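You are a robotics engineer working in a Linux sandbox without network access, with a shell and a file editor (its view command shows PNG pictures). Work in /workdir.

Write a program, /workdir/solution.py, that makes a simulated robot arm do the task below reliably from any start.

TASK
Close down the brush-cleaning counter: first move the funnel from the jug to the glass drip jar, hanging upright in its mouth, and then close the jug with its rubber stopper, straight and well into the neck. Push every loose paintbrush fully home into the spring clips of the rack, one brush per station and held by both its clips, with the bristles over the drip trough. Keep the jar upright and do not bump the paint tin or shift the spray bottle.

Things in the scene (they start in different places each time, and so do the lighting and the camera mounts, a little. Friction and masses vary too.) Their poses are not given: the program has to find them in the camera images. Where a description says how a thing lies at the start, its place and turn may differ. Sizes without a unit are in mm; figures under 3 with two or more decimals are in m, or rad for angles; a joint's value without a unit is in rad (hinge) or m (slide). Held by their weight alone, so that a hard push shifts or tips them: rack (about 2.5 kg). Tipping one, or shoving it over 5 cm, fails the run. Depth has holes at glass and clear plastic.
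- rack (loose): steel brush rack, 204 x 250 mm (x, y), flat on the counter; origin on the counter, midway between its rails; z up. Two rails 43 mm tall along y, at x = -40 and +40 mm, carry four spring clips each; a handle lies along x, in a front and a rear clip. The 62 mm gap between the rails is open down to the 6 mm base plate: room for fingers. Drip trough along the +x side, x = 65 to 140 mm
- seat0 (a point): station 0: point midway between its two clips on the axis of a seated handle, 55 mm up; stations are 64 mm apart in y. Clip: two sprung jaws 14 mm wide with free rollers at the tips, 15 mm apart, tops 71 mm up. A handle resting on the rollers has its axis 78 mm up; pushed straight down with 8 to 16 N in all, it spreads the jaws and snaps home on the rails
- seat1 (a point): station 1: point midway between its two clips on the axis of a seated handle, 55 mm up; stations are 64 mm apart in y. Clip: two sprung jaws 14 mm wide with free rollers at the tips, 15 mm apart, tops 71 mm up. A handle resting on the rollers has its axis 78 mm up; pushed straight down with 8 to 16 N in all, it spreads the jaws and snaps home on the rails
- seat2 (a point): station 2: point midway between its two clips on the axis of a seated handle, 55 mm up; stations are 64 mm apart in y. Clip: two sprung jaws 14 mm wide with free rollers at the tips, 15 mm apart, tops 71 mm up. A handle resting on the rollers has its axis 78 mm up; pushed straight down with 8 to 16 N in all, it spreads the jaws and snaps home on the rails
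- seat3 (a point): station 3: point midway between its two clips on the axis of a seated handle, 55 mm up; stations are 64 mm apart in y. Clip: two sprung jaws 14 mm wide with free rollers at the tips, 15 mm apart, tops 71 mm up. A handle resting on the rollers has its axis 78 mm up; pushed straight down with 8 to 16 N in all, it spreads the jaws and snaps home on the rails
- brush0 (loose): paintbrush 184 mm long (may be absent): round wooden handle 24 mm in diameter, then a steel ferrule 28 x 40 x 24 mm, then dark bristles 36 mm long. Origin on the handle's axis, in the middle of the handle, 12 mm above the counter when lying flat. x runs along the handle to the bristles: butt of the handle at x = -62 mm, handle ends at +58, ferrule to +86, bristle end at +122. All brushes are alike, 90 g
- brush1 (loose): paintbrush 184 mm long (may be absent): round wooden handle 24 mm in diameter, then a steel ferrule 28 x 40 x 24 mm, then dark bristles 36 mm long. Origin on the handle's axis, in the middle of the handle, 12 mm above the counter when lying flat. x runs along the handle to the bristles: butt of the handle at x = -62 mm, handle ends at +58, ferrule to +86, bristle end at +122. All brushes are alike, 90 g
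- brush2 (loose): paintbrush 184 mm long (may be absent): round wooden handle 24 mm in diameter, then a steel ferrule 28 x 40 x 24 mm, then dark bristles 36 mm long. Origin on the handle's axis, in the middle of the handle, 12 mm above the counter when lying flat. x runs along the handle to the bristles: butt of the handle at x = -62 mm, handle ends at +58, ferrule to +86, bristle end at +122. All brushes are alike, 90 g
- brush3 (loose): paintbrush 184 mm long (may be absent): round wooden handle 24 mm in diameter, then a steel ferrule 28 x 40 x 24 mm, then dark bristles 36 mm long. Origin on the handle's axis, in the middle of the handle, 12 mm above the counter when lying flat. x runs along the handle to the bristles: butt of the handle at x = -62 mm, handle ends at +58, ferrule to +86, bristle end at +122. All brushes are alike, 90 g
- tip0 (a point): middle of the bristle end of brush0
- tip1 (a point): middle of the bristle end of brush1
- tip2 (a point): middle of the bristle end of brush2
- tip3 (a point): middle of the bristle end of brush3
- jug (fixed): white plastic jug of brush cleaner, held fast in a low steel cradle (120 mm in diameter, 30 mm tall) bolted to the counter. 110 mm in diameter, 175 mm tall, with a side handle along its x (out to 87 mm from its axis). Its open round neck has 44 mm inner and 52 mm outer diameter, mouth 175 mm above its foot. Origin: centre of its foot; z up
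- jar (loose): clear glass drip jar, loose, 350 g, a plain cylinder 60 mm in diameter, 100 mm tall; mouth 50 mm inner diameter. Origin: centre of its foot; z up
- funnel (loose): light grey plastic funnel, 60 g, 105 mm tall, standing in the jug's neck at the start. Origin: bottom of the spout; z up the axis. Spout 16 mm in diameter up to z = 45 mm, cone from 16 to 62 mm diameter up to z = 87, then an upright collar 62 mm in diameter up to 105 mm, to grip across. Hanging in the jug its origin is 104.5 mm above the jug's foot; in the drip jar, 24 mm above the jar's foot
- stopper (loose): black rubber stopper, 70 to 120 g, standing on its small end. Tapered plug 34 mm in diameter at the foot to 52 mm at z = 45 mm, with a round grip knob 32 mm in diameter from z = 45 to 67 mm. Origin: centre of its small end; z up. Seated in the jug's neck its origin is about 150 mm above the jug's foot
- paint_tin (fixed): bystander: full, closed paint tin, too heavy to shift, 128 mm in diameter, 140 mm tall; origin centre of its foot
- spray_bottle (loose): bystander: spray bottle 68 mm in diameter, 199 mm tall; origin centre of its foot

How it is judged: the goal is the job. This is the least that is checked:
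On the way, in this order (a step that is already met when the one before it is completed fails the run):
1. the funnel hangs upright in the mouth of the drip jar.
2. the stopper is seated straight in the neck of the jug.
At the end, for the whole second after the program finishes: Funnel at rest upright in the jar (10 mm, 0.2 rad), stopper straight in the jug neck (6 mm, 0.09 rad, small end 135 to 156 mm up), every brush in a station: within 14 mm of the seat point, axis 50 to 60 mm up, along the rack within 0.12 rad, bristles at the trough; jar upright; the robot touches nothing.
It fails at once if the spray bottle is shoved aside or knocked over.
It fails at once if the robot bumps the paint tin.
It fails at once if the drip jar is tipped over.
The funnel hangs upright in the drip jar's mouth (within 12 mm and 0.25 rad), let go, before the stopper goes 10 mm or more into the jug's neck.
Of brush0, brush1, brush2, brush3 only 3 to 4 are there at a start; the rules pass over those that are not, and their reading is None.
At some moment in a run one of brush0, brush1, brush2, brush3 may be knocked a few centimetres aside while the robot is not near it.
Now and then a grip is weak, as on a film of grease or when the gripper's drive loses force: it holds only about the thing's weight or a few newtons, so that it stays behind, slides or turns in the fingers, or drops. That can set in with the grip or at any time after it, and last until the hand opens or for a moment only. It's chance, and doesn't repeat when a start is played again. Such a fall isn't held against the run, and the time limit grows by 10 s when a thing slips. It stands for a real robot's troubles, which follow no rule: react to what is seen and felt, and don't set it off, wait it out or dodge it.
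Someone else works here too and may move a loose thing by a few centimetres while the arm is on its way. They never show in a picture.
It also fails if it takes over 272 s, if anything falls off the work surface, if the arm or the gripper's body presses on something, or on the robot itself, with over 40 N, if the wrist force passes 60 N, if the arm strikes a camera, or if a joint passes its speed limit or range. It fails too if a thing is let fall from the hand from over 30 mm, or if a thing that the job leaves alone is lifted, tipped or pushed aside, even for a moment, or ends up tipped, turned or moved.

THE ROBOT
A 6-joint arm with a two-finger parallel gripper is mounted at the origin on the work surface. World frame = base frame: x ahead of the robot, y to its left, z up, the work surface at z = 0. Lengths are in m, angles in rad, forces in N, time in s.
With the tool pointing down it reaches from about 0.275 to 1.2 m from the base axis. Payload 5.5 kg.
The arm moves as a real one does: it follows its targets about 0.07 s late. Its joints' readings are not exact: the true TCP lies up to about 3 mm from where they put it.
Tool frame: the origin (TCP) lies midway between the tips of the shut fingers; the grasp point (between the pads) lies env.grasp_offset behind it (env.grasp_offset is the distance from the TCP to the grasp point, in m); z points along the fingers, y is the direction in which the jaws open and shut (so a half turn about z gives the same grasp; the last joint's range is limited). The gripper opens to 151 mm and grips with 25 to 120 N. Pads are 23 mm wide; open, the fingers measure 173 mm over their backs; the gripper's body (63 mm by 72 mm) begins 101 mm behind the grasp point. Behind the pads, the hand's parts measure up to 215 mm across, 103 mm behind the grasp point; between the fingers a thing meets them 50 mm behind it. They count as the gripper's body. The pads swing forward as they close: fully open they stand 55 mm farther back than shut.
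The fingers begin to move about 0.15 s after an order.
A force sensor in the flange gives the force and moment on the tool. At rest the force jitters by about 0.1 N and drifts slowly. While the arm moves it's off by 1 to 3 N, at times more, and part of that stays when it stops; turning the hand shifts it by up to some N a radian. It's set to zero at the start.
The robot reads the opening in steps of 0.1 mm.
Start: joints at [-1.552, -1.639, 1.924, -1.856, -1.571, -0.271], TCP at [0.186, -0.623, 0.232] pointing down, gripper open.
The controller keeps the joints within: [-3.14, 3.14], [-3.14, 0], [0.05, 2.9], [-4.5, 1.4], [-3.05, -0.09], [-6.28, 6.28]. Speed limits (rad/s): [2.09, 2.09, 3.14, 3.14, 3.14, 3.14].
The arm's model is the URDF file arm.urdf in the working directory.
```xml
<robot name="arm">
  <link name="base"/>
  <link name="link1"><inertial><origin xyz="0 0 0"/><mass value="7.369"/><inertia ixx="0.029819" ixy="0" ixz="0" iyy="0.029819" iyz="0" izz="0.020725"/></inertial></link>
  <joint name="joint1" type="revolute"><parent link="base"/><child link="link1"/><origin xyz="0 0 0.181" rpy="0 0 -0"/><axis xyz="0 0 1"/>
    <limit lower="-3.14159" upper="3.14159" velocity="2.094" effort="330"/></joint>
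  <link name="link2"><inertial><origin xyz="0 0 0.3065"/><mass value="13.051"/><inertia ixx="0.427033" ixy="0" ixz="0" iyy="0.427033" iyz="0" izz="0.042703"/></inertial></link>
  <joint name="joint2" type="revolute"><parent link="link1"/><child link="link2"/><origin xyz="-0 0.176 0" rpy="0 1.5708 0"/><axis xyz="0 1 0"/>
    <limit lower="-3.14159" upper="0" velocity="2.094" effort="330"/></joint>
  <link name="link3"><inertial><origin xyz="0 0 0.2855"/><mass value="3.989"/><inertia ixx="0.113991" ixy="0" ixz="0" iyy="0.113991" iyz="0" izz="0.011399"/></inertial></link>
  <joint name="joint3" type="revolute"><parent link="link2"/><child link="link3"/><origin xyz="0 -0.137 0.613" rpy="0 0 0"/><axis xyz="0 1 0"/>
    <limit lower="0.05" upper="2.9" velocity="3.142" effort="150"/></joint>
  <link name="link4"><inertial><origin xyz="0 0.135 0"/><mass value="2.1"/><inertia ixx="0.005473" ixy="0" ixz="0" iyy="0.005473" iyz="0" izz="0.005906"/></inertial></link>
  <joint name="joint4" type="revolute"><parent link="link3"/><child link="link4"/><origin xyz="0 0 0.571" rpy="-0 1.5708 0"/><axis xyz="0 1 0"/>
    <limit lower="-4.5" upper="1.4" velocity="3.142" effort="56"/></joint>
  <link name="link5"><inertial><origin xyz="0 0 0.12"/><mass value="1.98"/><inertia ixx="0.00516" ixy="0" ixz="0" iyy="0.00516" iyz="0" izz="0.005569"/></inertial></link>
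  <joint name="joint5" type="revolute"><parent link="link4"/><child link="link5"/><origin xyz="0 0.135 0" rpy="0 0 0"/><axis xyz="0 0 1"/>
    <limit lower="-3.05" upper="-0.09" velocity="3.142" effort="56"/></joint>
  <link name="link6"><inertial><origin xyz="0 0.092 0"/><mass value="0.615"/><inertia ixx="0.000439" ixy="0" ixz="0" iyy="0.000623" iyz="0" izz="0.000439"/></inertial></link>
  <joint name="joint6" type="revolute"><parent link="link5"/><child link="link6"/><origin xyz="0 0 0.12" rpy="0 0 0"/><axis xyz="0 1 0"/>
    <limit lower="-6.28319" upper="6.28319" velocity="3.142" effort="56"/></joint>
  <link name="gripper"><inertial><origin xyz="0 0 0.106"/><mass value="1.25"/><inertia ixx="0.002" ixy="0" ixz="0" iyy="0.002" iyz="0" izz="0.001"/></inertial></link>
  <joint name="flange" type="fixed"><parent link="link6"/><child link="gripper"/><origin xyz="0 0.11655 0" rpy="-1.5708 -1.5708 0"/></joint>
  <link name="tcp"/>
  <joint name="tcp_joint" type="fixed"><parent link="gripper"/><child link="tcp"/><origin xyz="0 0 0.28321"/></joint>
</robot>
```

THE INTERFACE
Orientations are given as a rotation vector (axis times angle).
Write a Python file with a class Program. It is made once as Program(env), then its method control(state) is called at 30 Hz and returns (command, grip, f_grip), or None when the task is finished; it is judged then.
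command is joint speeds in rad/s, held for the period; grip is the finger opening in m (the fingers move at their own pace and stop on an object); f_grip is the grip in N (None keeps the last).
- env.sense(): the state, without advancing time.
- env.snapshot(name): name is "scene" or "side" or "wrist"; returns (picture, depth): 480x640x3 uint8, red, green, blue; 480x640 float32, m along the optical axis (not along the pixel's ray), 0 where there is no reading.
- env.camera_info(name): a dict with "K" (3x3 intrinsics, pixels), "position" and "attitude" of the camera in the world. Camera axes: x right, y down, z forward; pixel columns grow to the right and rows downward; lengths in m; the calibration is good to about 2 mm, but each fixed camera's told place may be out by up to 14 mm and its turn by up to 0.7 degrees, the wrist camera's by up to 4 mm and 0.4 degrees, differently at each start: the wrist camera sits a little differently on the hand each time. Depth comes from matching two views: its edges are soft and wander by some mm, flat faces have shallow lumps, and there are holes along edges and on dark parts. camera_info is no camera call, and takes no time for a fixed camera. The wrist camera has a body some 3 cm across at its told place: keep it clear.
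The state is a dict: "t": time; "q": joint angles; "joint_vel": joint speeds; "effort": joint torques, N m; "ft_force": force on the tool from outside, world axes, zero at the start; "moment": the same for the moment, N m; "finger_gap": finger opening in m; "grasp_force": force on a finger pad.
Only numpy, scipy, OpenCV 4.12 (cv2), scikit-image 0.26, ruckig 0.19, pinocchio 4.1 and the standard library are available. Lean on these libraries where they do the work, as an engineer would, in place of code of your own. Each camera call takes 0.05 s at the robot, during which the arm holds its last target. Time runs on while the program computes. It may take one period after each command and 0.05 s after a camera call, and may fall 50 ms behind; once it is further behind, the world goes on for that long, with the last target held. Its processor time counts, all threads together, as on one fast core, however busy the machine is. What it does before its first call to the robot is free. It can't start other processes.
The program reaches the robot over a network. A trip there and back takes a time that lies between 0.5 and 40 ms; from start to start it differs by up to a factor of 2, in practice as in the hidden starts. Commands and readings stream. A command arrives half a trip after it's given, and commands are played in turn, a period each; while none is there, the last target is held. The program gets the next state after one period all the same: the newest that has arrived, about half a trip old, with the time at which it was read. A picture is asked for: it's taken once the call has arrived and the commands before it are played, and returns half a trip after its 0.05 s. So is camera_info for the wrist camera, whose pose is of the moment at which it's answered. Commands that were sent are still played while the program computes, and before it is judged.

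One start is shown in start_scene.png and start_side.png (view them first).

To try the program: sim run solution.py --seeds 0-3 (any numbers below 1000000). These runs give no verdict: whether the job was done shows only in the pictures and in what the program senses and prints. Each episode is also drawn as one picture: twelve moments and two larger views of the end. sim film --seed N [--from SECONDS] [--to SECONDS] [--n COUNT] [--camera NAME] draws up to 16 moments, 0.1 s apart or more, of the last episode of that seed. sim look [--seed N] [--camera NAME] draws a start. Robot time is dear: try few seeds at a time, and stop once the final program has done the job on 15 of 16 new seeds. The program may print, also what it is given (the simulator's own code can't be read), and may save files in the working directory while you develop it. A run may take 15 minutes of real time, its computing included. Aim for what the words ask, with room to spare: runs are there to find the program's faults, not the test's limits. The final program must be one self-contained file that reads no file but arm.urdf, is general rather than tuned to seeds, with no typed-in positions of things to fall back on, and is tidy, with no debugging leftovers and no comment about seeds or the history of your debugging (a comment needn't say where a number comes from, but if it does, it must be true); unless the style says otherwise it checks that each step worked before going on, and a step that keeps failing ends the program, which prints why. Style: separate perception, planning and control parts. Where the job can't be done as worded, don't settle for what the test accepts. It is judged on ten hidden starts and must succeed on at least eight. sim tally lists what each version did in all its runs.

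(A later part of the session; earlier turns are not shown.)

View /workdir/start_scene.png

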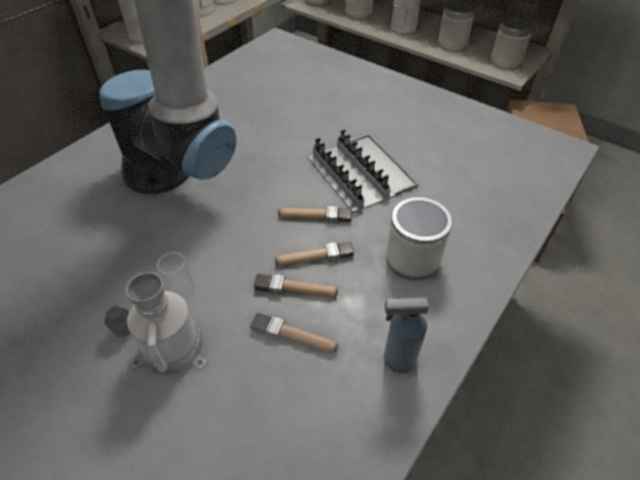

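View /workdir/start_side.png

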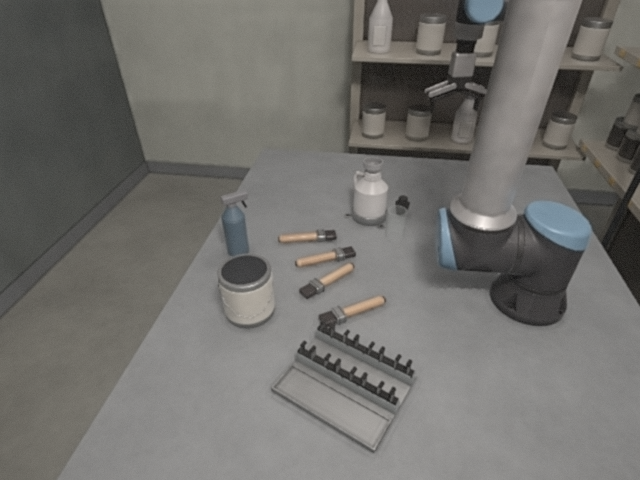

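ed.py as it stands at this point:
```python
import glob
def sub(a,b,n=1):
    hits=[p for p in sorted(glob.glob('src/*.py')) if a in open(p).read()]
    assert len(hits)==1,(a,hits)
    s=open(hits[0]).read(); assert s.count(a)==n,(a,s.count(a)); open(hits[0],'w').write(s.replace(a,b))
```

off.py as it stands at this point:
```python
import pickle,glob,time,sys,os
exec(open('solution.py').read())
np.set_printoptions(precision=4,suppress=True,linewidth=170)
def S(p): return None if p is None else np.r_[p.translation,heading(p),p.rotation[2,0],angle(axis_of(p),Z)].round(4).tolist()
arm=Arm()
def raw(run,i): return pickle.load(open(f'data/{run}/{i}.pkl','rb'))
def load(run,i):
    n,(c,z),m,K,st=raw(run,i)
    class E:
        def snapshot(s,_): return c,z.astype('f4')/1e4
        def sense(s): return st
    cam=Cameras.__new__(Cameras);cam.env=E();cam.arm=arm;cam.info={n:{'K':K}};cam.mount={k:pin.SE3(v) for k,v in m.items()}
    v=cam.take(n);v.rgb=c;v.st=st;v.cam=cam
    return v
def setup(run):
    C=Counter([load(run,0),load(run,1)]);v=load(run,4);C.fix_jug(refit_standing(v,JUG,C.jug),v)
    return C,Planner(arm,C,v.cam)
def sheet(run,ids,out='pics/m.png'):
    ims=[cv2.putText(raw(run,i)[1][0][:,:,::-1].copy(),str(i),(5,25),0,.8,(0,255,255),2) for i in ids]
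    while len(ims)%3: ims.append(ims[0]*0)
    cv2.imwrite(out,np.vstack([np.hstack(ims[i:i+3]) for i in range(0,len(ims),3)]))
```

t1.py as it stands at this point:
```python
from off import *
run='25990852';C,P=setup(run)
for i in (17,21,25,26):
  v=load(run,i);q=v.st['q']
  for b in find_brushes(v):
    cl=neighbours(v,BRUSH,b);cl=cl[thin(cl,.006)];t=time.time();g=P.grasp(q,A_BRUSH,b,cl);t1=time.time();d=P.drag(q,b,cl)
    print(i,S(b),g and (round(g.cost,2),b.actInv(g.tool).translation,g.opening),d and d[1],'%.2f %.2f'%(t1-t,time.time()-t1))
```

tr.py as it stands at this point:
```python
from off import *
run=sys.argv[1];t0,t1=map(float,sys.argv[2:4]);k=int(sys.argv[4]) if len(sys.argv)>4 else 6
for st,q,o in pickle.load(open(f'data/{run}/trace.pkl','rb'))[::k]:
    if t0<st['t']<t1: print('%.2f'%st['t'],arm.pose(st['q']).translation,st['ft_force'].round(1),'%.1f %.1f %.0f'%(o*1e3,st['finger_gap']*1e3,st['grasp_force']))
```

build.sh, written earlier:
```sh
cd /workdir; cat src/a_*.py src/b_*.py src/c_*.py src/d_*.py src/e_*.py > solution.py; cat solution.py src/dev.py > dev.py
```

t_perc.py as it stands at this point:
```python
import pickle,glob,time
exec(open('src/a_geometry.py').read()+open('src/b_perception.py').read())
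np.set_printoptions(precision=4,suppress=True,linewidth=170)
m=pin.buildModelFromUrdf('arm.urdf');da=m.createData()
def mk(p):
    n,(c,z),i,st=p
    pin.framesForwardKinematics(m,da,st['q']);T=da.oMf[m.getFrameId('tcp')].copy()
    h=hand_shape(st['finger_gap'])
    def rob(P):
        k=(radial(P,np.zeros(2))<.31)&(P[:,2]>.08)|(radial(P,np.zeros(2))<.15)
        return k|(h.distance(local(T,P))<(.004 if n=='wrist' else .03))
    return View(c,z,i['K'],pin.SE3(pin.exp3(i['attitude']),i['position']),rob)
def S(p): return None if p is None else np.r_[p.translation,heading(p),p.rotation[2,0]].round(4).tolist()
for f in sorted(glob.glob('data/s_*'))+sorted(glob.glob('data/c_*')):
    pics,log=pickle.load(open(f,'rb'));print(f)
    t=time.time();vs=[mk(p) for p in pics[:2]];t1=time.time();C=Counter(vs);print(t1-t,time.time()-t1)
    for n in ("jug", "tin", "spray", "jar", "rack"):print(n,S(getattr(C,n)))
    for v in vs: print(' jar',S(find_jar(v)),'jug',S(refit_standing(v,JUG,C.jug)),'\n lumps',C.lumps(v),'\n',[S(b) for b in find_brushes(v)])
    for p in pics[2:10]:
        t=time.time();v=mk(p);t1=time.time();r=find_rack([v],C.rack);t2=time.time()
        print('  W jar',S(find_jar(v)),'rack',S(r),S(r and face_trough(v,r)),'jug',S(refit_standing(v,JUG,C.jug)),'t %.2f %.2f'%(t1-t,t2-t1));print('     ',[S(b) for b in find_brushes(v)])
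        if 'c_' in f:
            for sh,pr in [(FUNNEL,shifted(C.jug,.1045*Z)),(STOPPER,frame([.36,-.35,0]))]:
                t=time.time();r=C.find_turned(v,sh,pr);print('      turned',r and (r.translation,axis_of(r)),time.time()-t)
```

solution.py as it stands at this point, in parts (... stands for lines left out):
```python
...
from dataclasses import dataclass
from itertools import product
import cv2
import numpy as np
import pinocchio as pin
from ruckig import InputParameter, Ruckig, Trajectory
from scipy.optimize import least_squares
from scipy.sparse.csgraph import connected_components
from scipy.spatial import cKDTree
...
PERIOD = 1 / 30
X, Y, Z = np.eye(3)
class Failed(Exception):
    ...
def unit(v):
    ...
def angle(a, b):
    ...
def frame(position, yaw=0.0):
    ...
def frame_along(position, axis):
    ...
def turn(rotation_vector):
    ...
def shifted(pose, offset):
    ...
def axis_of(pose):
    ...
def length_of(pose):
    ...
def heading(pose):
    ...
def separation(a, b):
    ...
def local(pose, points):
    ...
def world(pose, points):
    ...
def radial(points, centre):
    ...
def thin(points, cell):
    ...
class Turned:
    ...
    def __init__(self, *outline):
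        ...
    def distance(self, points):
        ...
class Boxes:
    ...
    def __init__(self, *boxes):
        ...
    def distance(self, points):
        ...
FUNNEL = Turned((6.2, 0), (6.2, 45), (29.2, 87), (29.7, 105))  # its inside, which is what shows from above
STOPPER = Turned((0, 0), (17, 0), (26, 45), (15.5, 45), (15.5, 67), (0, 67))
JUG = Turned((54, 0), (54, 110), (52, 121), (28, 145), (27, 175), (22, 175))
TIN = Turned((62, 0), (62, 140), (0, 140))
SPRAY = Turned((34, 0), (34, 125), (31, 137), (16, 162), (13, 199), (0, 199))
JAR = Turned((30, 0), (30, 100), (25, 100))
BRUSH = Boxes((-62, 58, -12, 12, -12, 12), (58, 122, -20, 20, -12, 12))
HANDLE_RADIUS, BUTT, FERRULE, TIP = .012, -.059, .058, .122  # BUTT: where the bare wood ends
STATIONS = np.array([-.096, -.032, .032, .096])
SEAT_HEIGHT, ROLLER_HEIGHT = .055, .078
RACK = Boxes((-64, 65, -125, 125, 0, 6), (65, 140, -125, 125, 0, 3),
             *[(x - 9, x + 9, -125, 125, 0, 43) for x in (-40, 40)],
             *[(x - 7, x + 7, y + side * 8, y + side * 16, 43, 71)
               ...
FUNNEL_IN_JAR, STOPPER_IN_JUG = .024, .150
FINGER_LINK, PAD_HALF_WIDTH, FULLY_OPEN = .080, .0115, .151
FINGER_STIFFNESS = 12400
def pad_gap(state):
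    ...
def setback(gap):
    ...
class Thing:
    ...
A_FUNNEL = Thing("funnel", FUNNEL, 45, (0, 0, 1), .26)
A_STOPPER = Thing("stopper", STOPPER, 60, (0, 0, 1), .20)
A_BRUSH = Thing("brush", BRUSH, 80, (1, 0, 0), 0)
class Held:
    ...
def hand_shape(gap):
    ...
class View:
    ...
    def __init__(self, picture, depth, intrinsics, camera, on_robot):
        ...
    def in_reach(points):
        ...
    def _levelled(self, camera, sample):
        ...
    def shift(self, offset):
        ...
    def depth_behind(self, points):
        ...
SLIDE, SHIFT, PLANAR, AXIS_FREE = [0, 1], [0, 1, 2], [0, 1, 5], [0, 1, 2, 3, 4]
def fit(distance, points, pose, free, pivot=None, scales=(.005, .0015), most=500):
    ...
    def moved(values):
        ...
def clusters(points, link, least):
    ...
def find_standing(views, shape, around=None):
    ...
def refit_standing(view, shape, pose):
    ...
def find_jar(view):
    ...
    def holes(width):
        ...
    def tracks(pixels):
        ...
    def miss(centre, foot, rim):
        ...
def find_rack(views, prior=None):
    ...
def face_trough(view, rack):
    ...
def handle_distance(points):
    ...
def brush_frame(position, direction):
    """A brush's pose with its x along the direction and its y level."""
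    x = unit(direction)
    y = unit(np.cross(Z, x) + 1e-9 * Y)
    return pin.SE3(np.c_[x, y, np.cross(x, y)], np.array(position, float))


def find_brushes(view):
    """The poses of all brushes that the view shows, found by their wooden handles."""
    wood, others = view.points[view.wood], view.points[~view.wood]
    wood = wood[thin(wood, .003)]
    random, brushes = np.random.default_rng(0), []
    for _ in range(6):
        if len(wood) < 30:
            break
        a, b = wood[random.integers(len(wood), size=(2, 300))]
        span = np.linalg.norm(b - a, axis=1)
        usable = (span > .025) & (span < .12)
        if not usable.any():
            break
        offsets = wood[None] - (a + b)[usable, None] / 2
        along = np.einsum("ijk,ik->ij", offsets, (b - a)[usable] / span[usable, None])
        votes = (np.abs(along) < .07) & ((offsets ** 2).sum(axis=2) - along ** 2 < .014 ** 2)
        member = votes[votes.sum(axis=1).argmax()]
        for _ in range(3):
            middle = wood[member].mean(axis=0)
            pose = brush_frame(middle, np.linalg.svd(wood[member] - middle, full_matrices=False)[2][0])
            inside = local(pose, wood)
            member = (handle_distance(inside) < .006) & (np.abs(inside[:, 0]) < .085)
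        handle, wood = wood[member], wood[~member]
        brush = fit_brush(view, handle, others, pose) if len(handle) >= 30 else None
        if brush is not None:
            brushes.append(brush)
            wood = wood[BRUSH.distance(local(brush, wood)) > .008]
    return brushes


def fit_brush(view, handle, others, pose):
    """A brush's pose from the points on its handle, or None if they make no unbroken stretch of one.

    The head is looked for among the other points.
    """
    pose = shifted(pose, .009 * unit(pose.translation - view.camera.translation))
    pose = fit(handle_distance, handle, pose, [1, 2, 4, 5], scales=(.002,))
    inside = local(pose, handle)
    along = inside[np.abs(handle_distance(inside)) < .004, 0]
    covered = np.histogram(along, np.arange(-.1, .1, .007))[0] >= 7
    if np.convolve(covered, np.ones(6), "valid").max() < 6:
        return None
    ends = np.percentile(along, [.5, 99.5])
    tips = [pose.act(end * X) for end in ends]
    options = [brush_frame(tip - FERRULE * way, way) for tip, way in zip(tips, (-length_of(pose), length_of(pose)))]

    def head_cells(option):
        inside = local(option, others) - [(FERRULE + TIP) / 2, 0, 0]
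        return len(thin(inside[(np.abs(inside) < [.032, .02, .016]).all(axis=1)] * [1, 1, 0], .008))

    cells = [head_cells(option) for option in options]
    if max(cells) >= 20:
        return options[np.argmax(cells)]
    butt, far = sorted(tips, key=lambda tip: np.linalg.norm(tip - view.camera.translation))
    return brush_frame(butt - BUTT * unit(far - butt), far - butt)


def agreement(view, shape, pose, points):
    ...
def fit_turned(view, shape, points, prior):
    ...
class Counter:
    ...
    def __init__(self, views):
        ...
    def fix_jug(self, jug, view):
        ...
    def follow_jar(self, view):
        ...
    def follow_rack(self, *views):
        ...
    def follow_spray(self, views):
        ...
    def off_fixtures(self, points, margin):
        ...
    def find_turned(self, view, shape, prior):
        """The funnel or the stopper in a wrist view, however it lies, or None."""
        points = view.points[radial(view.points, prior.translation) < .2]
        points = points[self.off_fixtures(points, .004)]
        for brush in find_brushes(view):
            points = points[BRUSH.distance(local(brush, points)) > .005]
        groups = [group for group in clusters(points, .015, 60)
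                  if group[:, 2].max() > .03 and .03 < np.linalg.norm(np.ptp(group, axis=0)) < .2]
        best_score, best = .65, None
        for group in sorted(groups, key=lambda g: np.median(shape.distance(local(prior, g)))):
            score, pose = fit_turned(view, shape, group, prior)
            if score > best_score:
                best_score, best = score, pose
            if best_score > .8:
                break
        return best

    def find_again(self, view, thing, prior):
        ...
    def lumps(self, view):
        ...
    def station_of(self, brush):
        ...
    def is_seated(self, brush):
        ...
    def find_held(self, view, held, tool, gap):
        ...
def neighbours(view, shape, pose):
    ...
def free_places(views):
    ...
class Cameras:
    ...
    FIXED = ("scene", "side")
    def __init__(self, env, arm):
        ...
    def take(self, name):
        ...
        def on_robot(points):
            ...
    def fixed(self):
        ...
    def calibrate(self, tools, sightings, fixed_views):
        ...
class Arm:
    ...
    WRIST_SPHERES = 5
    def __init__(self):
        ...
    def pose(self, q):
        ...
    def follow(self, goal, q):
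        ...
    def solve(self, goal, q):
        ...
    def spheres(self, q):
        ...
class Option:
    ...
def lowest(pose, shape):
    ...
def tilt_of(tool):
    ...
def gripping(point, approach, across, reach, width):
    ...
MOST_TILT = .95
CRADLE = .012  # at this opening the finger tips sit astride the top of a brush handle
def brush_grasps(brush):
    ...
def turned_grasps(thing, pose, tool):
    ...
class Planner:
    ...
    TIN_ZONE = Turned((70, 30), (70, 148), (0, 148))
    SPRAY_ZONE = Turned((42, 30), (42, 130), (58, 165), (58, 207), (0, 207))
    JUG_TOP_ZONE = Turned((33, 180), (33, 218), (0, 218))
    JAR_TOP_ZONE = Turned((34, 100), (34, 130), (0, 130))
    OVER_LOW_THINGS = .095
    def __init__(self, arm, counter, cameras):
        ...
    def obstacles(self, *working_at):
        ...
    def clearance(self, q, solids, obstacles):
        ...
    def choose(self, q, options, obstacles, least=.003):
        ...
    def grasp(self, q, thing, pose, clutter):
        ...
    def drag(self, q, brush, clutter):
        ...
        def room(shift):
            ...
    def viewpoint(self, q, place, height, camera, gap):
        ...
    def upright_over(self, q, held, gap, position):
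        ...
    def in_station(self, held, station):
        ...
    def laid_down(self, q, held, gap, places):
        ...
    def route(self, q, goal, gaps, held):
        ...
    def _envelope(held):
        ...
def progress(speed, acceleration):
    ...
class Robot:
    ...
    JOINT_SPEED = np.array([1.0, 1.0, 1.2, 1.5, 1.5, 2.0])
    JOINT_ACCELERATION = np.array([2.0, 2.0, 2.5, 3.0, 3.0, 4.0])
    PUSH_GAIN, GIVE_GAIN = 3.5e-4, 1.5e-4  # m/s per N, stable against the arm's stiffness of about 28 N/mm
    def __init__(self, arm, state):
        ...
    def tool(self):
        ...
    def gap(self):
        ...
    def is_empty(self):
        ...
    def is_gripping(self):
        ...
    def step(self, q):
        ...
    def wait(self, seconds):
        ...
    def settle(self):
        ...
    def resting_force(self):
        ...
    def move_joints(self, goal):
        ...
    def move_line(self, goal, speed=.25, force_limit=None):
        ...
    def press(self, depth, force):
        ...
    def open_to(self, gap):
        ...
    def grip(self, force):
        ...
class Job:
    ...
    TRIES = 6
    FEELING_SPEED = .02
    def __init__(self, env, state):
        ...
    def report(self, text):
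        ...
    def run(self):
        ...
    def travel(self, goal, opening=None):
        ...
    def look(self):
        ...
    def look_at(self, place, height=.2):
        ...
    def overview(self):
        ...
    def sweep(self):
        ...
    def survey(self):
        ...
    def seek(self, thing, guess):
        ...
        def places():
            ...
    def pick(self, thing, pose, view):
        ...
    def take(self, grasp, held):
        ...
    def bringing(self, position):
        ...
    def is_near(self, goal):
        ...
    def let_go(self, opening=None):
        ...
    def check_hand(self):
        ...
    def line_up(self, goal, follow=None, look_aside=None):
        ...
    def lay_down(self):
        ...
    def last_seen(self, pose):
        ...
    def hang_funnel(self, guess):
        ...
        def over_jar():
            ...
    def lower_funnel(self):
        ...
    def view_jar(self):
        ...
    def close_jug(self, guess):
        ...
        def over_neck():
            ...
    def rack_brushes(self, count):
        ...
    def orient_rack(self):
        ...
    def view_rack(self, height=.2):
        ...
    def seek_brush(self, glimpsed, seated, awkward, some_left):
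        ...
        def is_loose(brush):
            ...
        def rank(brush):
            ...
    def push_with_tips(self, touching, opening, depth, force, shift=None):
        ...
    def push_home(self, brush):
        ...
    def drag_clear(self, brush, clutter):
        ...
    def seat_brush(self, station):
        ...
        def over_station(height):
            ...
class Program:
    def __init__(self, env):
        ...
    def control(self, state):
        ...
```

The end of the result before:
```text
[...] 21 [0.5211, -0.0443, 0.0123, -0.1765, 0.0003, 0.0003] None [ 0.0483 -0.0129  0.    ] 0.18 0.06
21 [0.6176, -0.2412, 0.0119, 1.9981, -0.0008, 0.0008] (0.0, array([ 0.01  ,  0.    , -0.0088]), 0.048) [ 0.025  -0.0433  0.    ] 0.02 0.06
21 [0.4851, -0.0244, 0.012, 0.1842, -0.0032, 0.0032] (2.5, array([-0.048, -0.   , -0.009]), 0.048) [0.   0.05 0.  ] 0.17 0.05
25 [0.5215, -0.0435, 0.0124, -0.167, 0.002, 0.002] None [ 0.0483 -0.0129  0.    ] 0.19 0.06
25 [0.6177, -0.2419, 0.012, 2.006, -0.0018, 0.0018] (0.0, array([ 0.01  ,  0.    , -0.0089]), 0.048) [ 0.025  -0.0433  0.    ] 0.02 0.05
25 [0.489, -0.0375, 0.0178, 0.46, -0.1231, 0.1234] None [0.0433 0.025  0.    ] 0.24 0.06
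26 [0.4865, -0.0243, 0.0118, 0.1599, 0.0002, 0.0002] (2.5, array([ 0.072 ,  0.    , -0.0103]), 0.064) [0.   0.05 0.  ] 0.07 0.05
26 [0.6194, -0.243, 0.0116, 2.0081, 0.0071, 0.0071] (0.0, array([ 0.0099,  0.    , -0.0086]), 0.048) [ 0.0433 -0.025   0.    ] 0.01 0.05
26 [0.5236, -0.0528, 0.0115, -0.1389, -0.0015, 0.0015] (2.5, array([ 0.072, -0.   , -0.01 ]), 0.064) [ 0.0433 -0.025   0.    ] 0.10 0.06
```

```bash
cd /workdir; python - <<'E'
from ed import sub
p='src/b_perception.py';s=open(p).read()
a=s.index('def find_brushes');b=s.index('    ends = np.percentile(along')
s=s[:a]+'''def find_brushes(view):
    """The poses of all brushes that the view shows, found by their wooden handles (cylinders, by RANSAC)."""
    wood, others = view.points[view.wood], view.points[~view.wood]
    wood = wood[thin(wood, .003)]
    random, brushes = np.random.default_rng(0), []
    for _ in range(6):
        if len(wood) < 40:
            break
        rays = wood - view.camera.translation
        centres = wood + HANDLE_RADIUS * rays / np.linalg.norm(rays, axis=1, keepdims=True)
        a, b = centres[random.integers(len(wood), size=(2, 1200))]
        span = np.linalg.norm(b - a, axis=1)
        usable = np.flatnonzero((span > .03) & (span < .12))[:300]
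        if not len(usable):
            break
        middles, ways = (a + b)[usable] / 2, (b - a)[usable] / span[usable, None]
        offsets = wood[::2] - middles[:, None]
        along = np.einsum("ijk,ik->ij", offsets, ways)
        across = np.sqrt(np.abs((offsets ** 2).sum(axis=2) - along ** 2))
        best = ((np.abs(along) < .07) & (np.abs(across - HANDLE_RADIUS) < .002)).sum(axis=1).argmax()
        pose = brush_frame(middles[best], ways[best])
        for _ in range(2):
            inside = local(pose, wood)
            member = (np.abs(handle_distance(inside)) < .005) & (np.abs(inside[:, 0]) < .095)
            if member.sum() < 10:
                return brushes
            pose = pose * frame(np.median(inside[member, 0]) * X)
            pose = fit(handle_distance, wood[member], pose, [1, 2, 4, 5], scales=(.0015,))
        brush = complete_brush(view, wood[member], others, pose)
        wood = wood[~member]
        if brush is not None:
            brushes.append(brush)
            wood = wood[BRUSH.distance(local(brush, wood)) > .005]
    return brushes


def complete_brush(view, handle, others, pose):
    """A brush's pose from its handle's axis and points, or None if these make no unbroken stretch of a handle.

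    The head is looked for among the other points.
    """
    inside = local(pose, handle)
    along = inside[np.abs(handle_distance(inside)) < .004, 0]
    covered = np.histogram(along, np.arange(-.1, .1, .007))[0] >= 7
    if np.convolve(covered, np.ones(6), "valid").max() < 6:
        return None
'''+s[b:]
open(p,'w').write(s)
E
cp solution.py old_solution.py; sh build.sh; cat > t1.py <<'E'
from off import *
old={};exec(open('old_solution.py').read(),old)
nd=0;n=0;T=0
for run in ['25990852','26070248','25349107','25317840','24556415']:
  for i in range(len(glob.glob(f'data/{run}/[0-9]*.pkl'))):
    v=load(run,i);t=time.time();b=find_brushes(v);T+=time.time()-t;o=old['find_brushes'](v);n+=1
    same=lambda x,L:any(separation(x,y)<.006 and angle(length_of(x),length_of(y))<.12 for y in L)
    A=[x for x in b if not same(x,o)];B=[x for x in o if not same(x,b)]
    if A or B: print(run,i,raw(run,i)[0],'new',[np.round(S(x)[:5],3).tolist() for x in A],'old',[np.round(S(x)[:5],3).tolist() for x in B])
print(n,T/n)
E
python t1.py
```

```text
25990852 15 scene new [[0.48, -0.025, 0.009, 0.212, -0.014]] old [[0.477, -0.011, 0.018, 3.07, 0.213]]
25990852 16 side new [[0.436, -0.031, 0.01, -2.926, 0.002]] old [[0.438, -0.027, 0.008, -3.108, -0.07]]
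25990852 17 wrist new [[0.522, -0.049, 0.012, 0.008, -0.006], [0.616, -0.241, 0.011, 2.005, 0.017]] old [[0.522, -0.044, 0.012, -0.163, -0.002]]
25990852 19 scene new [[0.594, 0.286, 0.056, 1.17, 0.01]] old [[0.592, 0.28, 0.056, 1.168, 0.004]]
25990852 21 wrist new [[0.521, -0.049, 0.012, 0.0, -0.004]] old [[0.521, -0.044, 0.012, -0.176, 0.0]]
25990852 24 side new [[0.485, -0.034, 0.011, -0.218, 0.064]] old [[0.444, -0.027, 0.008, 3.099, -0.113]]
25990852 25 wrist new [[0.484, -0.024, 0.012, 0.175, 0.006], [0.522, -0.05, 0.012, 0.023, 0.004]] old [[0.522, -0.044, 0.012, -0.167, 0.002], [0.489, -0.038, 0.018, 0.46, -0.123]]
26070248 1 side new [[0.418, -0.095, 0.014, -2.229, 0.107]] old [[0.418, -0.093, 0.011, 0.872, -0.017]]
26070248 5 wrist new [[0.391, -0.148, 0.009, -2.177, -0.043]] old []
25349107 12 scene new [[0.569, 0.009, 0.012, 1.893, 0.006]] old [[0.571, -0.0, 0.013, 1.853, -0.006]]
25349107 21 scene new [[0.569, 0.008, 0.012, 1.887, -0.001], [0.596, -0.086, 0.012, 2.328, 0.016]] old [[0.575, -0.012, 0.012, 1.874, 0.005]]
25349107 28 scene new [[0.596, -0.084, 0.011, 2.308, 0.008], [0.569, 0.009, 0.013, 1.898, 0.009]] old [[0.578, -0.017, 0.013, 1.884, 0.009]]
25349107 30 wrist new [[0.573, 0.008, 0.012, 1.922, -0.005]] old [[0.575, -0.0, 0.012, 1.869, -0.006]]
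25349107 32 scene new [[0.564, 0.006, 0.034, 2.033, 0.077]] old [[0.567, 0.008, 0.031, 1.927, 0.02]]
25317840 12 wrist new [] old [[0.46, -0.081, 0.012, -1.137, 0.003]]
25317840 13 wrist new [[0.461, -0.081, 0.012, -1.17, -0.005], [0.576, -0.058, 0.012, 0.13, -0.01]] old [[0.515, -0.088, 0.012, 0.368, -0.009]]
25317840 23 side new [[0.499, 0.239, 0.032, -0.406, 0.135]] old [[0.498, 0.24, 0.032, 2.739, -0.126]]
25317840 45 scene new [[0.512, 0.319, 0.056, 1.098, 0.016]] old [[0.516, 0.315, 0.054, 1.221, 0.036]]
24556415 1 side new [] old [[0.629, -0.096, 0.011, -1.448, -0.002]]
244 0.02428475950585037
```

```bash
cd /workdir; cat > inj3.py <<'E'
def run(self):
    try:
        stopper,n=yield from self.survey()
        yield from self.rack_brushes(n)
    except Failed as e: print('FAILED',e)
Job.run=run
TMAX=150
ST=[0]
_bg=brush_grasps
def bg(b):
    if ST[0]==0: return
    if ST[0]==1:
        for side in (1,-1):
          for m in (1,-1):
            across=side*b.rotation[:,1]
            yield Option(.3*(m>0),gripping(b.act(.008*X),-pin.exp3(.8*m*side*across)@Z,across,.003,.024),.048,.024)
    for o in _bg(b):
        o.cost+=3; yield o
brush_grasps=bg
_dc=Job.drag_clear
def dc(s,*a):
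    yield from _dc(s,*a); ST[0]=max(ST[0],1)
Job.drag_clear=dc
_ld=Job.lay_down
def ld(s):
    if ST[0]==1:
        ST[0]=2
    yield from _ld(s)
Job.lay_down=ld
_lu=Job.line_up
def lu(s,*a):
    r=yield from _lu(s,*a)
    if r and ST[0] in (1,2):
        ST[0]=3; print('INJ drop'); yield from s.robot.move_line(shifted(s.robot.tool,np.array([.015,.015,-.05]))*turn(.4*Z)); yield from s.robot.open_to(.05); s.robot.opening=0; yield from s.robot.wait(1)
    return r
Job.line_up=lu
E
cat dev.py inj3.py > d2.py; time sim run d2.py --seeds 24-26
```

```text
seed 24: ran (151.41 s, 8.82 s of it while the program computed)
  peaks (forces smoothed over 0.04 s; joint_speed as a share of its limit): {'wrist_N': 24.6, 'joint_speed': 0.63}; upsets: ['jar was moved 35 mm at 36.0 s', 'brush1 knocked at 43.3 s']
  printed:
       8.6 s  brushes seated in stations []
      10.9 s  there is no room to grip the brush
      10.9 s  dragging the brush into the open
      22.2 s  brushes seated in stations []
      33.7 s  laying the brush down to grip it afresh
      44.8 s  brushes seated in stations []
    INJ drop
      60.5 s  the brush has slipped out of the fingers
      62.8 s  brushes seated in stations []
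      84.8 s  brushes seated in stations [0]
     110.1 s  brushes seated in stations [0, 1]
     136.0 s  brushes seated in stations [0, 1, 2]
     147.0 s  the grip on the brush did not take
    log 26690183
    53 pictures
seed 25: ran (151.41 s, 8.79 s of it while the program computed)
  peaks (forces smoothed over 0.04 s; joint_speed as a share of its limit): {'wrist_N': 24.67, 'joint_speed': 0.63}
  printed:
       9.0 s  brushes seated in stations []
      11.5 s  there is no room to grip the brush
      11.5 s  dragging the brush into the open
      22.6 s  brushes seated in stations []
    INJ drop
      42.4 s  the brush has slipped out of the fingers
      44.8 s  brushes seated in stations []
      55.8 s  the grip on the brush did not take
      64.5 s  the grip on the brush did not take
      83.6 s  brushes seated in stations [0]
     109.4 s  brushes seated in stations [0, 1]
     132.4 s  brushes seated in stations [0, 1, 2]
    log 26698975
    50 pictures
seed 26: ran (151.4 s, 8.3 s of it while the program computed)
  peaks (forces smoothed over 0.04 s; joint_speed as a share of its limit): {'wrist_N': 25.05, 'joint_speed': 0.63}; upsets: ['brush0 knocked at 54.6 s']
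  printed:
       8.7 s  brushes seated in stations []
      11.4 s  there is no room to grip the brush
      11.4 s  dragging the brush into the open
      22.9 s  brushes seated in stations []
      32.0 s  laying the brush down to grip it afresh
      42.9 s  brushes seated in stations []
      51.4 s  the grip on the brush did not take
    INJ drop
      62.1 s  the brush has slipped out of the fingers
      64.4 s  brushes seated in stations []
      87.2 s  brushes seated in stations [0]
     109.9 s  brushes seated in stations [0, 1]
     121.7 s  the grip on the brush did not take
     141.9 s  brushes seated in stations [0, 1, 2]
    log 26723304
    53 pictures
seed 24 drawn, picture: /workdir/pics/film_29_24.png
seed 25 drawn, picture: /workdir/pics/film_29_25.png
seed 26 drawn, picture: /workdir/pics/film_29_26.png
3 run

real	7m59.647s
user	0m0.023s
sys	0m0.004s
```

```bash
cd /workdir; for r in 26690183 26698975 26723304; do awk '$1>9 && $1<86' data/$r/ev.txt | grep -E "grasp|grip|held|CONT|press|\*\*" | cut -c1-150; awk '$1>9 && $1<27' data/$r/ev.txt | grep brushes | sed -n '1p;$p'| cut -c1-200; echo; done; python tr.py 26690183 15 20 6; python tr.py 26690183 143 147 4
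```

```text
  10.9 #8 grasp None
  10.9 #8 ** there is no room to grip the brush
  10.9 #8 ** dragging the brush into the open
  17.2 #8 press True [-0.0317  0.     -4.6025] z 0.022446129364818546 dt 2.3
  22.2 #9 ** brushes seated in stations []
  24.1 #12 grasp (0.3, [0.4781, 0.0357, 0.0115, 3.1093, 0.7174, 2.3416], 0.048)
  26.9 #13 grasp (0.0, [0.4616, 0.0358, 0.0115, 3.1122, 0.7174, 2.3416], 0.048)
  29.1 #14 grasp (0.0, [0.4588, 0.0358, 0.0115, 3.1095, 0.7174, 2.3416], 0.048)
  32.7 #14 grip 0.024620528029626415 81.78454756736755
  33.7 #14 ** laying the brush down to grip it afresh
  37.8 #17 find_held ([-0.0086, 0.0, -0.0091, 0.0, 0.7171, 2.342], 'prior', [-0.0071, 0.0, -0.0081, -0.0, 0.7233, 2.3331])
  44.8 #18 ** brushes seated in stations []
  46.8 #21 grasp (3.0, [0.5314, -0.0505, 0.0031, -3.0309, -0.0, 3.1416], 0.048)
  49.4 #22 grasp (3.0, [0.5313, -0.0499, 0.0031, -3.0389, -0.0, 3.1416], 0.048)
  52.9 #22 grip 0.02455147708079892 82.20551580190659
  56.5 #23 find_held ([0.009, 0.0, -0.0073, 3.1416, -0.0013, 3.1403], 'prior', [0.01, 0.0, -0.0089, 3.1416, -0.0009, 3.1407])
  60.5 #24 ** the brush has slipped out of the fingers
  62.8 #25 ** brushes seated in stations []
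  64.2 #28 grasp (3.5, [0.6878, 0.3018, 0.0056, -2.4932, 0.2474, 2.8916], 0.048)
  66.6 #29 grasp (3.5, [0.689, 0.302, 0.0056, -2.4996, 0.2474, 2.8916], 0.048)
  70.1 #29 grip 0.024484972932692493 82.65806436538696
  73.9 #30 find_held ([0.0087, 0.0, -0.0043, -3.1416, -0.2492, 2.8898], 'prior', [0.0091, -0.0, -0.0042, 3.1416, -0.2482, 2.8908])
  75.6 #31 find_held ([0.0097, 0.0, -0.0032, -3.1416, -0.2493, 2.8897], 'prior', [0.0087, 0.0, -0.0043, -3.1416, -0.2492, 2.8898])
  81.7 #31 press True [ -0.4957  -0.0951 -28.9566] z 0.04756858498423666 dt 4.4
  84.8 #32 ** brushes seated in stations [0]
  10.9 #8 find_brushes [[0.5856, 0.1628, 0.0121, -0.5288, -0.0017, 0.0017], [0.4734, 0.0347, 0.0118, -0.0428, 0.0071, 0.0071], [0.5221, -0.0528, 0.0115, 0.0976, 0.0075, 0.0075]]
  26.9 #13 find_brushes [[0.5344, 0.1639, 0.0122, 2.629, -0.0051, 0.0051], [0.5201, -0.0521, 0.0122, -3.0252, -0.001, 0.001], [0.4724, 0.0355, 0.012, 3.1122, -0.0035, 0.0035]]

  11.5 #8 grasp None
  11.5 #8 ** there is no room to grip the brush
  11.5 #8 ** dragging the brush into the open
  17.4 #8 press True [-0.0396  0.     -4.1685] z 0.02275421350467499 dt 2.0
  22.6 #9 ** brushes seated in stations []
  24.3 #12 grasp (3.0, [0.5692, 0.1163, 0.0031, -2.9861, -0.0, 3.1416], 0.048)
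  27.5 #13 grasp (3.0, [0.5746, 0.1243, 0.0031, -2.9655, -0.0, 3.1416], 0.048)
  29.6 #14 grasp (3.0, [0.5746, 0.1244, 0.0031, -2.9678, -0.0, 3.1416], 0.048)
  33.1 #14 grip 0.024660578709744637 82.28117600083351
  38.4 #15 find_held ([-0.0096, -0.0, -0.006, -0.0, -0.004, 3.1376], 'prior', [-0.01, -0.0, -0.0086, 0.0, -0.0013, 3.1403])
  42.4 #16 ** the brush has slipped out of the fingers
  44.8 #17 ** brushes seated in stations []
  46.6 #20 grasp (3.0, [0.8261, 0.4035, 0.0031, 0.3965, 0.0, 3.1416], 0.048)
  49.1 #21 grasp (3.0, [0.823, 0.4076, 0.0031, 0.3868, 0.0, 3.1416], 0.048)
  52.5 #21 grip 0.02498949899049728 71.03338748216629
  54.5 #21 CONTACT [0.8231, 0.4076, 0.0087, 0.3868, 0.0002, 3.1414] goal [0.823, 0.4076, 0.0041, 0.3868, 0.0, 3.1416] {'force_limit': 4}
  55.8 #21 ** the grip on the brush did not take
  55.9 #22 grasp (3.0, [0.8238, 0.408, 0.0031, 0.3944, 0.0, 3.1416], 0.048)
  57.7 #23 grasp (3.0, [0.8232, 0.4075, 0.0031, 0.3918, 0.0, 3.1416], 0.048)
  61.0 #23 grip 0.02493699873748518 83.15438434481621
  64.5 #23 ** the grip on the brush did not take
  64.6 #24 grasp (3.0, [0.8238, 0.4079, 0.0031, 0.3956, 0.0, 3.1416], 0.048)
  68.0 #24 grip 0.02493209512584825 83.09357956051826
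  72.2 #25 find_held ([0.0101, 0.0, -0.0081, -3.1416, -0.0039, 3.1377], 'prior', [0.01, 0.0, -0.0086, -3.1416, 0.0021, 3.1395])
  72.9 #26 find_held ([0.0099, 0.0, -0.008, -3.1416, -0.0047, 3.1369], 'prior', [0.0101, 0.0, -0.0081, -3.1416, -0.0039, 3.1377])
  74.4 #27 find_held ([0.0098, 0.0, -0.0082, -3.1416, -0.0028, 3.1388], 'prior', [0.0099, 0.0, -0.008, -3.1416, -0.0047, 3.1369])
  80.5 #27 press True [ -0.6353  -0.0969 -29.5614] z 0.04416697093068639 dt 4.5
  83.6 #28 ** brushes seated in stations [0]
  85.6 #31 grasp (3.0, [0.6076, -0.0079, 0.0031, -0.7476, 0.0, 3.1416], 0.048)
  11.5 #8 find_brushes [[0.3997, 0.1757, 0.0118, 1.485, 0.0053, 0.0053], [0.5816, 0.118, 0.0122, -2.9679, 0.0104, 0.0104], [0.5999, -0.0142, 0.012, -0.7494, 0.0241, 0.0241]]
  24.3 #12 find_brushes [[0.5791, 0.1178, 0.0118, -2.9861, 0.0015, 0.0015], [0.3565, 0.1505, 0.012, 1.4775, 0.0091, 0.0091], [0.5964, -0.0136, 0.0118, -0.7497, 0.0061, 0.0061], [0.4343, -0.1029, 0.012

  11.4 #8 grasp None
  11.4 #8 ** there is no room to grip the brush
  11.4 #8 ** dragging the brush into the open
  17.8 #8 press True [-0.0438  0.     -5.3026] z 0.02180857433275535 dt 2.6
  22.9 #9 ** brushes seated in stations []
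  24.8 #12 grasp (0.0, [0.6289, -0.0195, 0.0115, 1.5922, 0.7174, 2.3416], 0.048)
  27.4 #13 grasp (0.0, [0.6288, -0.0198, 0.0115, 1.5884, 0.7174, 2.3416], 0.048)
  31.0 #13 grip 0.024425009987092787 81.91452383995056
  32.0 #13 ** laying the brush down to grip it afresh
  36.9 #16 find_held ([-0.0058, 0.0, -0.0075, 0.0, 0.7194, 2.3387], 'prior', [-0.0071, 0.0, -0.0082, -0.0, 0.7159, 2.3437])
  39.3 #16 CONTACT [0.502, 0.5168, 0.0149, 1.5717, 0.7078, 2.3552] goal [0.5016, 0.5165, 0.0128, 1.5708, 0.7071, 2.3562] {'force_limit': 12}
  42.9 #17 ** brushes seated in stations []
  44.5 #20 grasp (3.0, [0.5022, 0.5151, 0.0031, 1.5616, 0.0, 3.1416], 0.048)
  46.8 #21 grasp (3.0, [0.5025, 0.5153, 0.0031, 1.5672, 0.0, 3.1416], 0.048)
  50.2 #21 grip 0.024595407965159223 43.15705876797438
  51.4 #21 ** the grip on the brush did not take
  51.5 #22 grasp (3.0, [0.5025, 0.5153, 0.0031, 1.5609, 0.0, 3.1416], 0.048)
  54.9 #22 grip 0.024713928820433155 82.94271737337112
  58.2 #23 find_held ([-0.0096, -0.0, -0.0094, 0.0, -0.0034, 3.1382], 'prior', [-0.01, -0.0, -0.0087, -0.0, -0.009, 3.1326])
  62.1 #24 ** the brush has slipped out of the fingers
  64.4 #25 ** brushes seated in stations []
  66.3 #28 grasp (3.0, [0.6754, 0.3591, 0.0031, 0.2451, 0.0, 3.1416], 0.048)
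  69.0 #29 grasp (3.0, [0.6749, 0.36, 0.0031, 0.2479, 0.0, 3.1416], 0.048)
  72.3 #29 grip 0.024816699787182192 82.93987736105919
  76.4 #30 find_held ([0.0099, 0.0, -0.0095, -3.1416, -0.0025, 3.1391], 'prior', [0.01, -0.0, -0.0088, 3.1416, -0.0025, 3.1391])
  78.2 #31 find_held ([0.0102, 0.0, -0.0087, -3.1416, -0.0042, 3.1374], 'prior', [0.0099, 0.0, -0.0095, -3.1416, -0.0025, 3.1391])
  84.0 #31 press True [ -0.2622  -0.1423 -28.698 ] z 0.04451617437238137 dt 4.2
  11.4 #8 find_brushes [[0.4781, 0.0427, 0.0121, 2.2502, 0.0002, 0.0002], [0.5028, -0.1589, 0.0116, 1.9841, 0.0035, 0.0035], [0.6287, -0.0316, 0.0118, 1.5718, 0.0008, 0.0008]]
  24.8 #12 find_brushes [[0.6291, -0.0303, 0.0119, 1.5922, 0.0016, 0.0016], [0.5028, -0.1561, 0.0121, 1.9936, 0.0036, 0.0036], [0.4751, -0.2518, 0.0118, 2.4892, 0.0055, 0.0055]]

15.10 [0.6029 0.1527 0.027 ] [3.7 1.1 0.4] 12.0 12.1 0
15.30 [0.6029 0.1528 0.0265] [3.6 1.1 0.3] 12.0 12.1 0
15.50 [0.6029 0.1527 0.026 ] [3.6 1.2 0.2] 12.0 12.1 0
15.70 [0.6029 0.1527 0.0254] [3.4 1.  0.1] 12.0 12.1 0
15.90 [0.6029 0.1527 0.0248] [3.3 0.5 0.3] 12.0 12.1 0
16.10 [0.6029 0.1527 0.0243] [3.1 0.3 0.5] 12.0 12.1 0
16.30 [0.6029 0.1527 0.0237] [3.4 0.6 0.2] 12.0 12.1 0
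16.50 [0.603  0.1528 0.0233] [2.9 0.9 2.3] 12.0 12.1 1
16.70 [0.6032 0.1528 0.0231] [2.1 1.4 5.2] 12.0 12.1 2
16.90 [0.6033 0.1528 0.023 ] [1.9 1.4 6.4] 12.0 12.1 3
17.10 [0.6034 0.1528 0.0229] [1.7 1.8 7.7] 12.0 12.1 3
17.30 [0.6034 0.1528 0.0229] [1.6 1.5 7.6] 12.0 12.1 3
17.50 [0.6033 0.1528 0.0229] [2.6 1.3 7.1] 12.0 12.1 3
17.70 [0.6001 0.1527 0.023 ] [4.9 0.7 5.3] 12.0 12.1 2
17.90 [0.5941 0.1527 0.023 ] [ 4.7 -0.   5.1] 12.0 12.1 2
18.10 [0.588  0.1527 0.023 ] [4.6 0.7 4.8] 12.0 12.1 2
18.30 [0.582  0.1527 0.0229] [5.1 0.9 4.2] 12.0 12.1 2
18.50 [0.576  0.1527 0.0229] [4.9 0.7 4.4] 12.0 12.1 2
18.70 [0.57   0.1527 0.0229] [5.4 0.7 4.2] 12.0 12.1 2
18.90 [0.564  0.1527 0.0229] [4.9 0.3 4.2] 12.0 12.1 2
19.10 [0.5579 0.1527 0.0229] [4.2 0.7 3.9] 12.0 12.1 2
19.30 [0.5537 0.1527 0.0228] [4.3 0.3 4. ] 12.0 12.1 2
19.50 [0.553  0.1527 0.0235] [ 3.1  1.  -1. ] 12.0 12.1 0
19.70 [0.5526 0.1527 0.0387] [ 3.8  0.8 -1. ] 12.0 12.1 0
19.90 [0.553  0.1528 0.0624] [2.6 0.8 0.7] 12.0 12.1 0
143.13 [0.5459 0.1576 0.007 ] [ 3.3  1.1 -0.2] 48.0 48.0 0
143.27 [0.5459 0.1576 0.0044] [3.1 0.8 0.4] 48.0 48.0 0
143.40 [0.5459 0.1576 0.0031] [2.6 0.3 0.1] 0.0 48.0 0
143.53 [0.5459 0.1576 0.0031] [3.  0.6 0.6] 0.0 48.0 0
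143.67 [0.5459 0.1576 0.0031] [2.8 0.4 0.3] 0.0 32.3 0
143.80 [0.547  0.1577 0.004 ] [ 1.8  1.6 12. ] 0.0 18.0 82
143.93 [0.547  0.1577 0.004 ] [ 2.1  1.7 13.2] 0.0 18.0 82
144.07 [0.547  0.1577 0.004 ] [ 1.9  1.7 13.3] 0.0 18.0 82
144.20 [0.547  0.1577 0.004 ] [ 1.9  1.7 13.2] 0.0 18.0 82
144.33 [0.5469 0.1576 0.0041] [4.4 0.7 4.5] 0.0 17.9 82
144.47 [0.5458 0.1576 0.0056] [ 2.9  1.4 -1.5] 0.0 17.8 82
144.60 [0.5458 0.1576 0.0095] [ 2.7  0.7 -0.4] 0.0 21.5 30
144.73 [0.5459 0.1576 0.0136] [ 2.9  0.9 -0.7] 0.0 21.5 30
144.87 [0.5459 0.1576 0.017 ] [ 2.9  1.  -1. ] 0.0 21.5 29
145.00 [0.546  0.1576 0.0181] [ 3.1  1.  -1.1] 0.0 21.5 29
145.13 [0.5459 0.1576 0.0181] [ 2.9  1.2 -1. ] 0.0 21.5 29
145.27 [0.5459 0.1576 0.018 ] [ 3.   0.9 -0.7] 0.0 21.5 29
145.40 [0.5459 0.1576 0.0174] [ 3.3  1.1 -0.3] 0.0 21.5 29
145.53 [0.5459 0.1576 0.0151] [ 3.1  0.8 -0.4] 0.0 21.5 29
145.67 [0.5459 0.1576 0.0124] [3.  0.4 0.2] 0.0 21.5 28
145.80 [0.546  0.1576 0.0098] [ 2.9 -0.1  3.8] 48.0 21.4 29
145.93 [0.5459 0.1576 0.0103] [ 2.8  0.7 -0.6] 48.0 21.3 30
146.07 [0.5459 0.1576 0.0104] [ 2.7  0.8 -0.2] 48.0 37.0 0
146.20 [0.5459 0.1576 0.0104] [ 2.6  0.7 -0. ] 48.0 48.0 0
146.33 [0.5459 0.1576 0.0104] [ 2.9  0.4 -0.2] 48.0 48.0 0
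146.47 [0.5458 0.1576 0.0107] [ 2.8  0.7 -0.7] 48.0 48.0 0
146.60 [0.5455 0.1576 0.0162] [ 3.1  0.7 -2.5] 48.0 48.0 0
146.73 [0.5457 0.1576 0.0306] [ 3.1  0.3 -0.8] 48.0 48.0 0
146.87 [0.5461 0.1576 0.045 ] [3.4 0.7 0.9] 48.0 48.0 0
```

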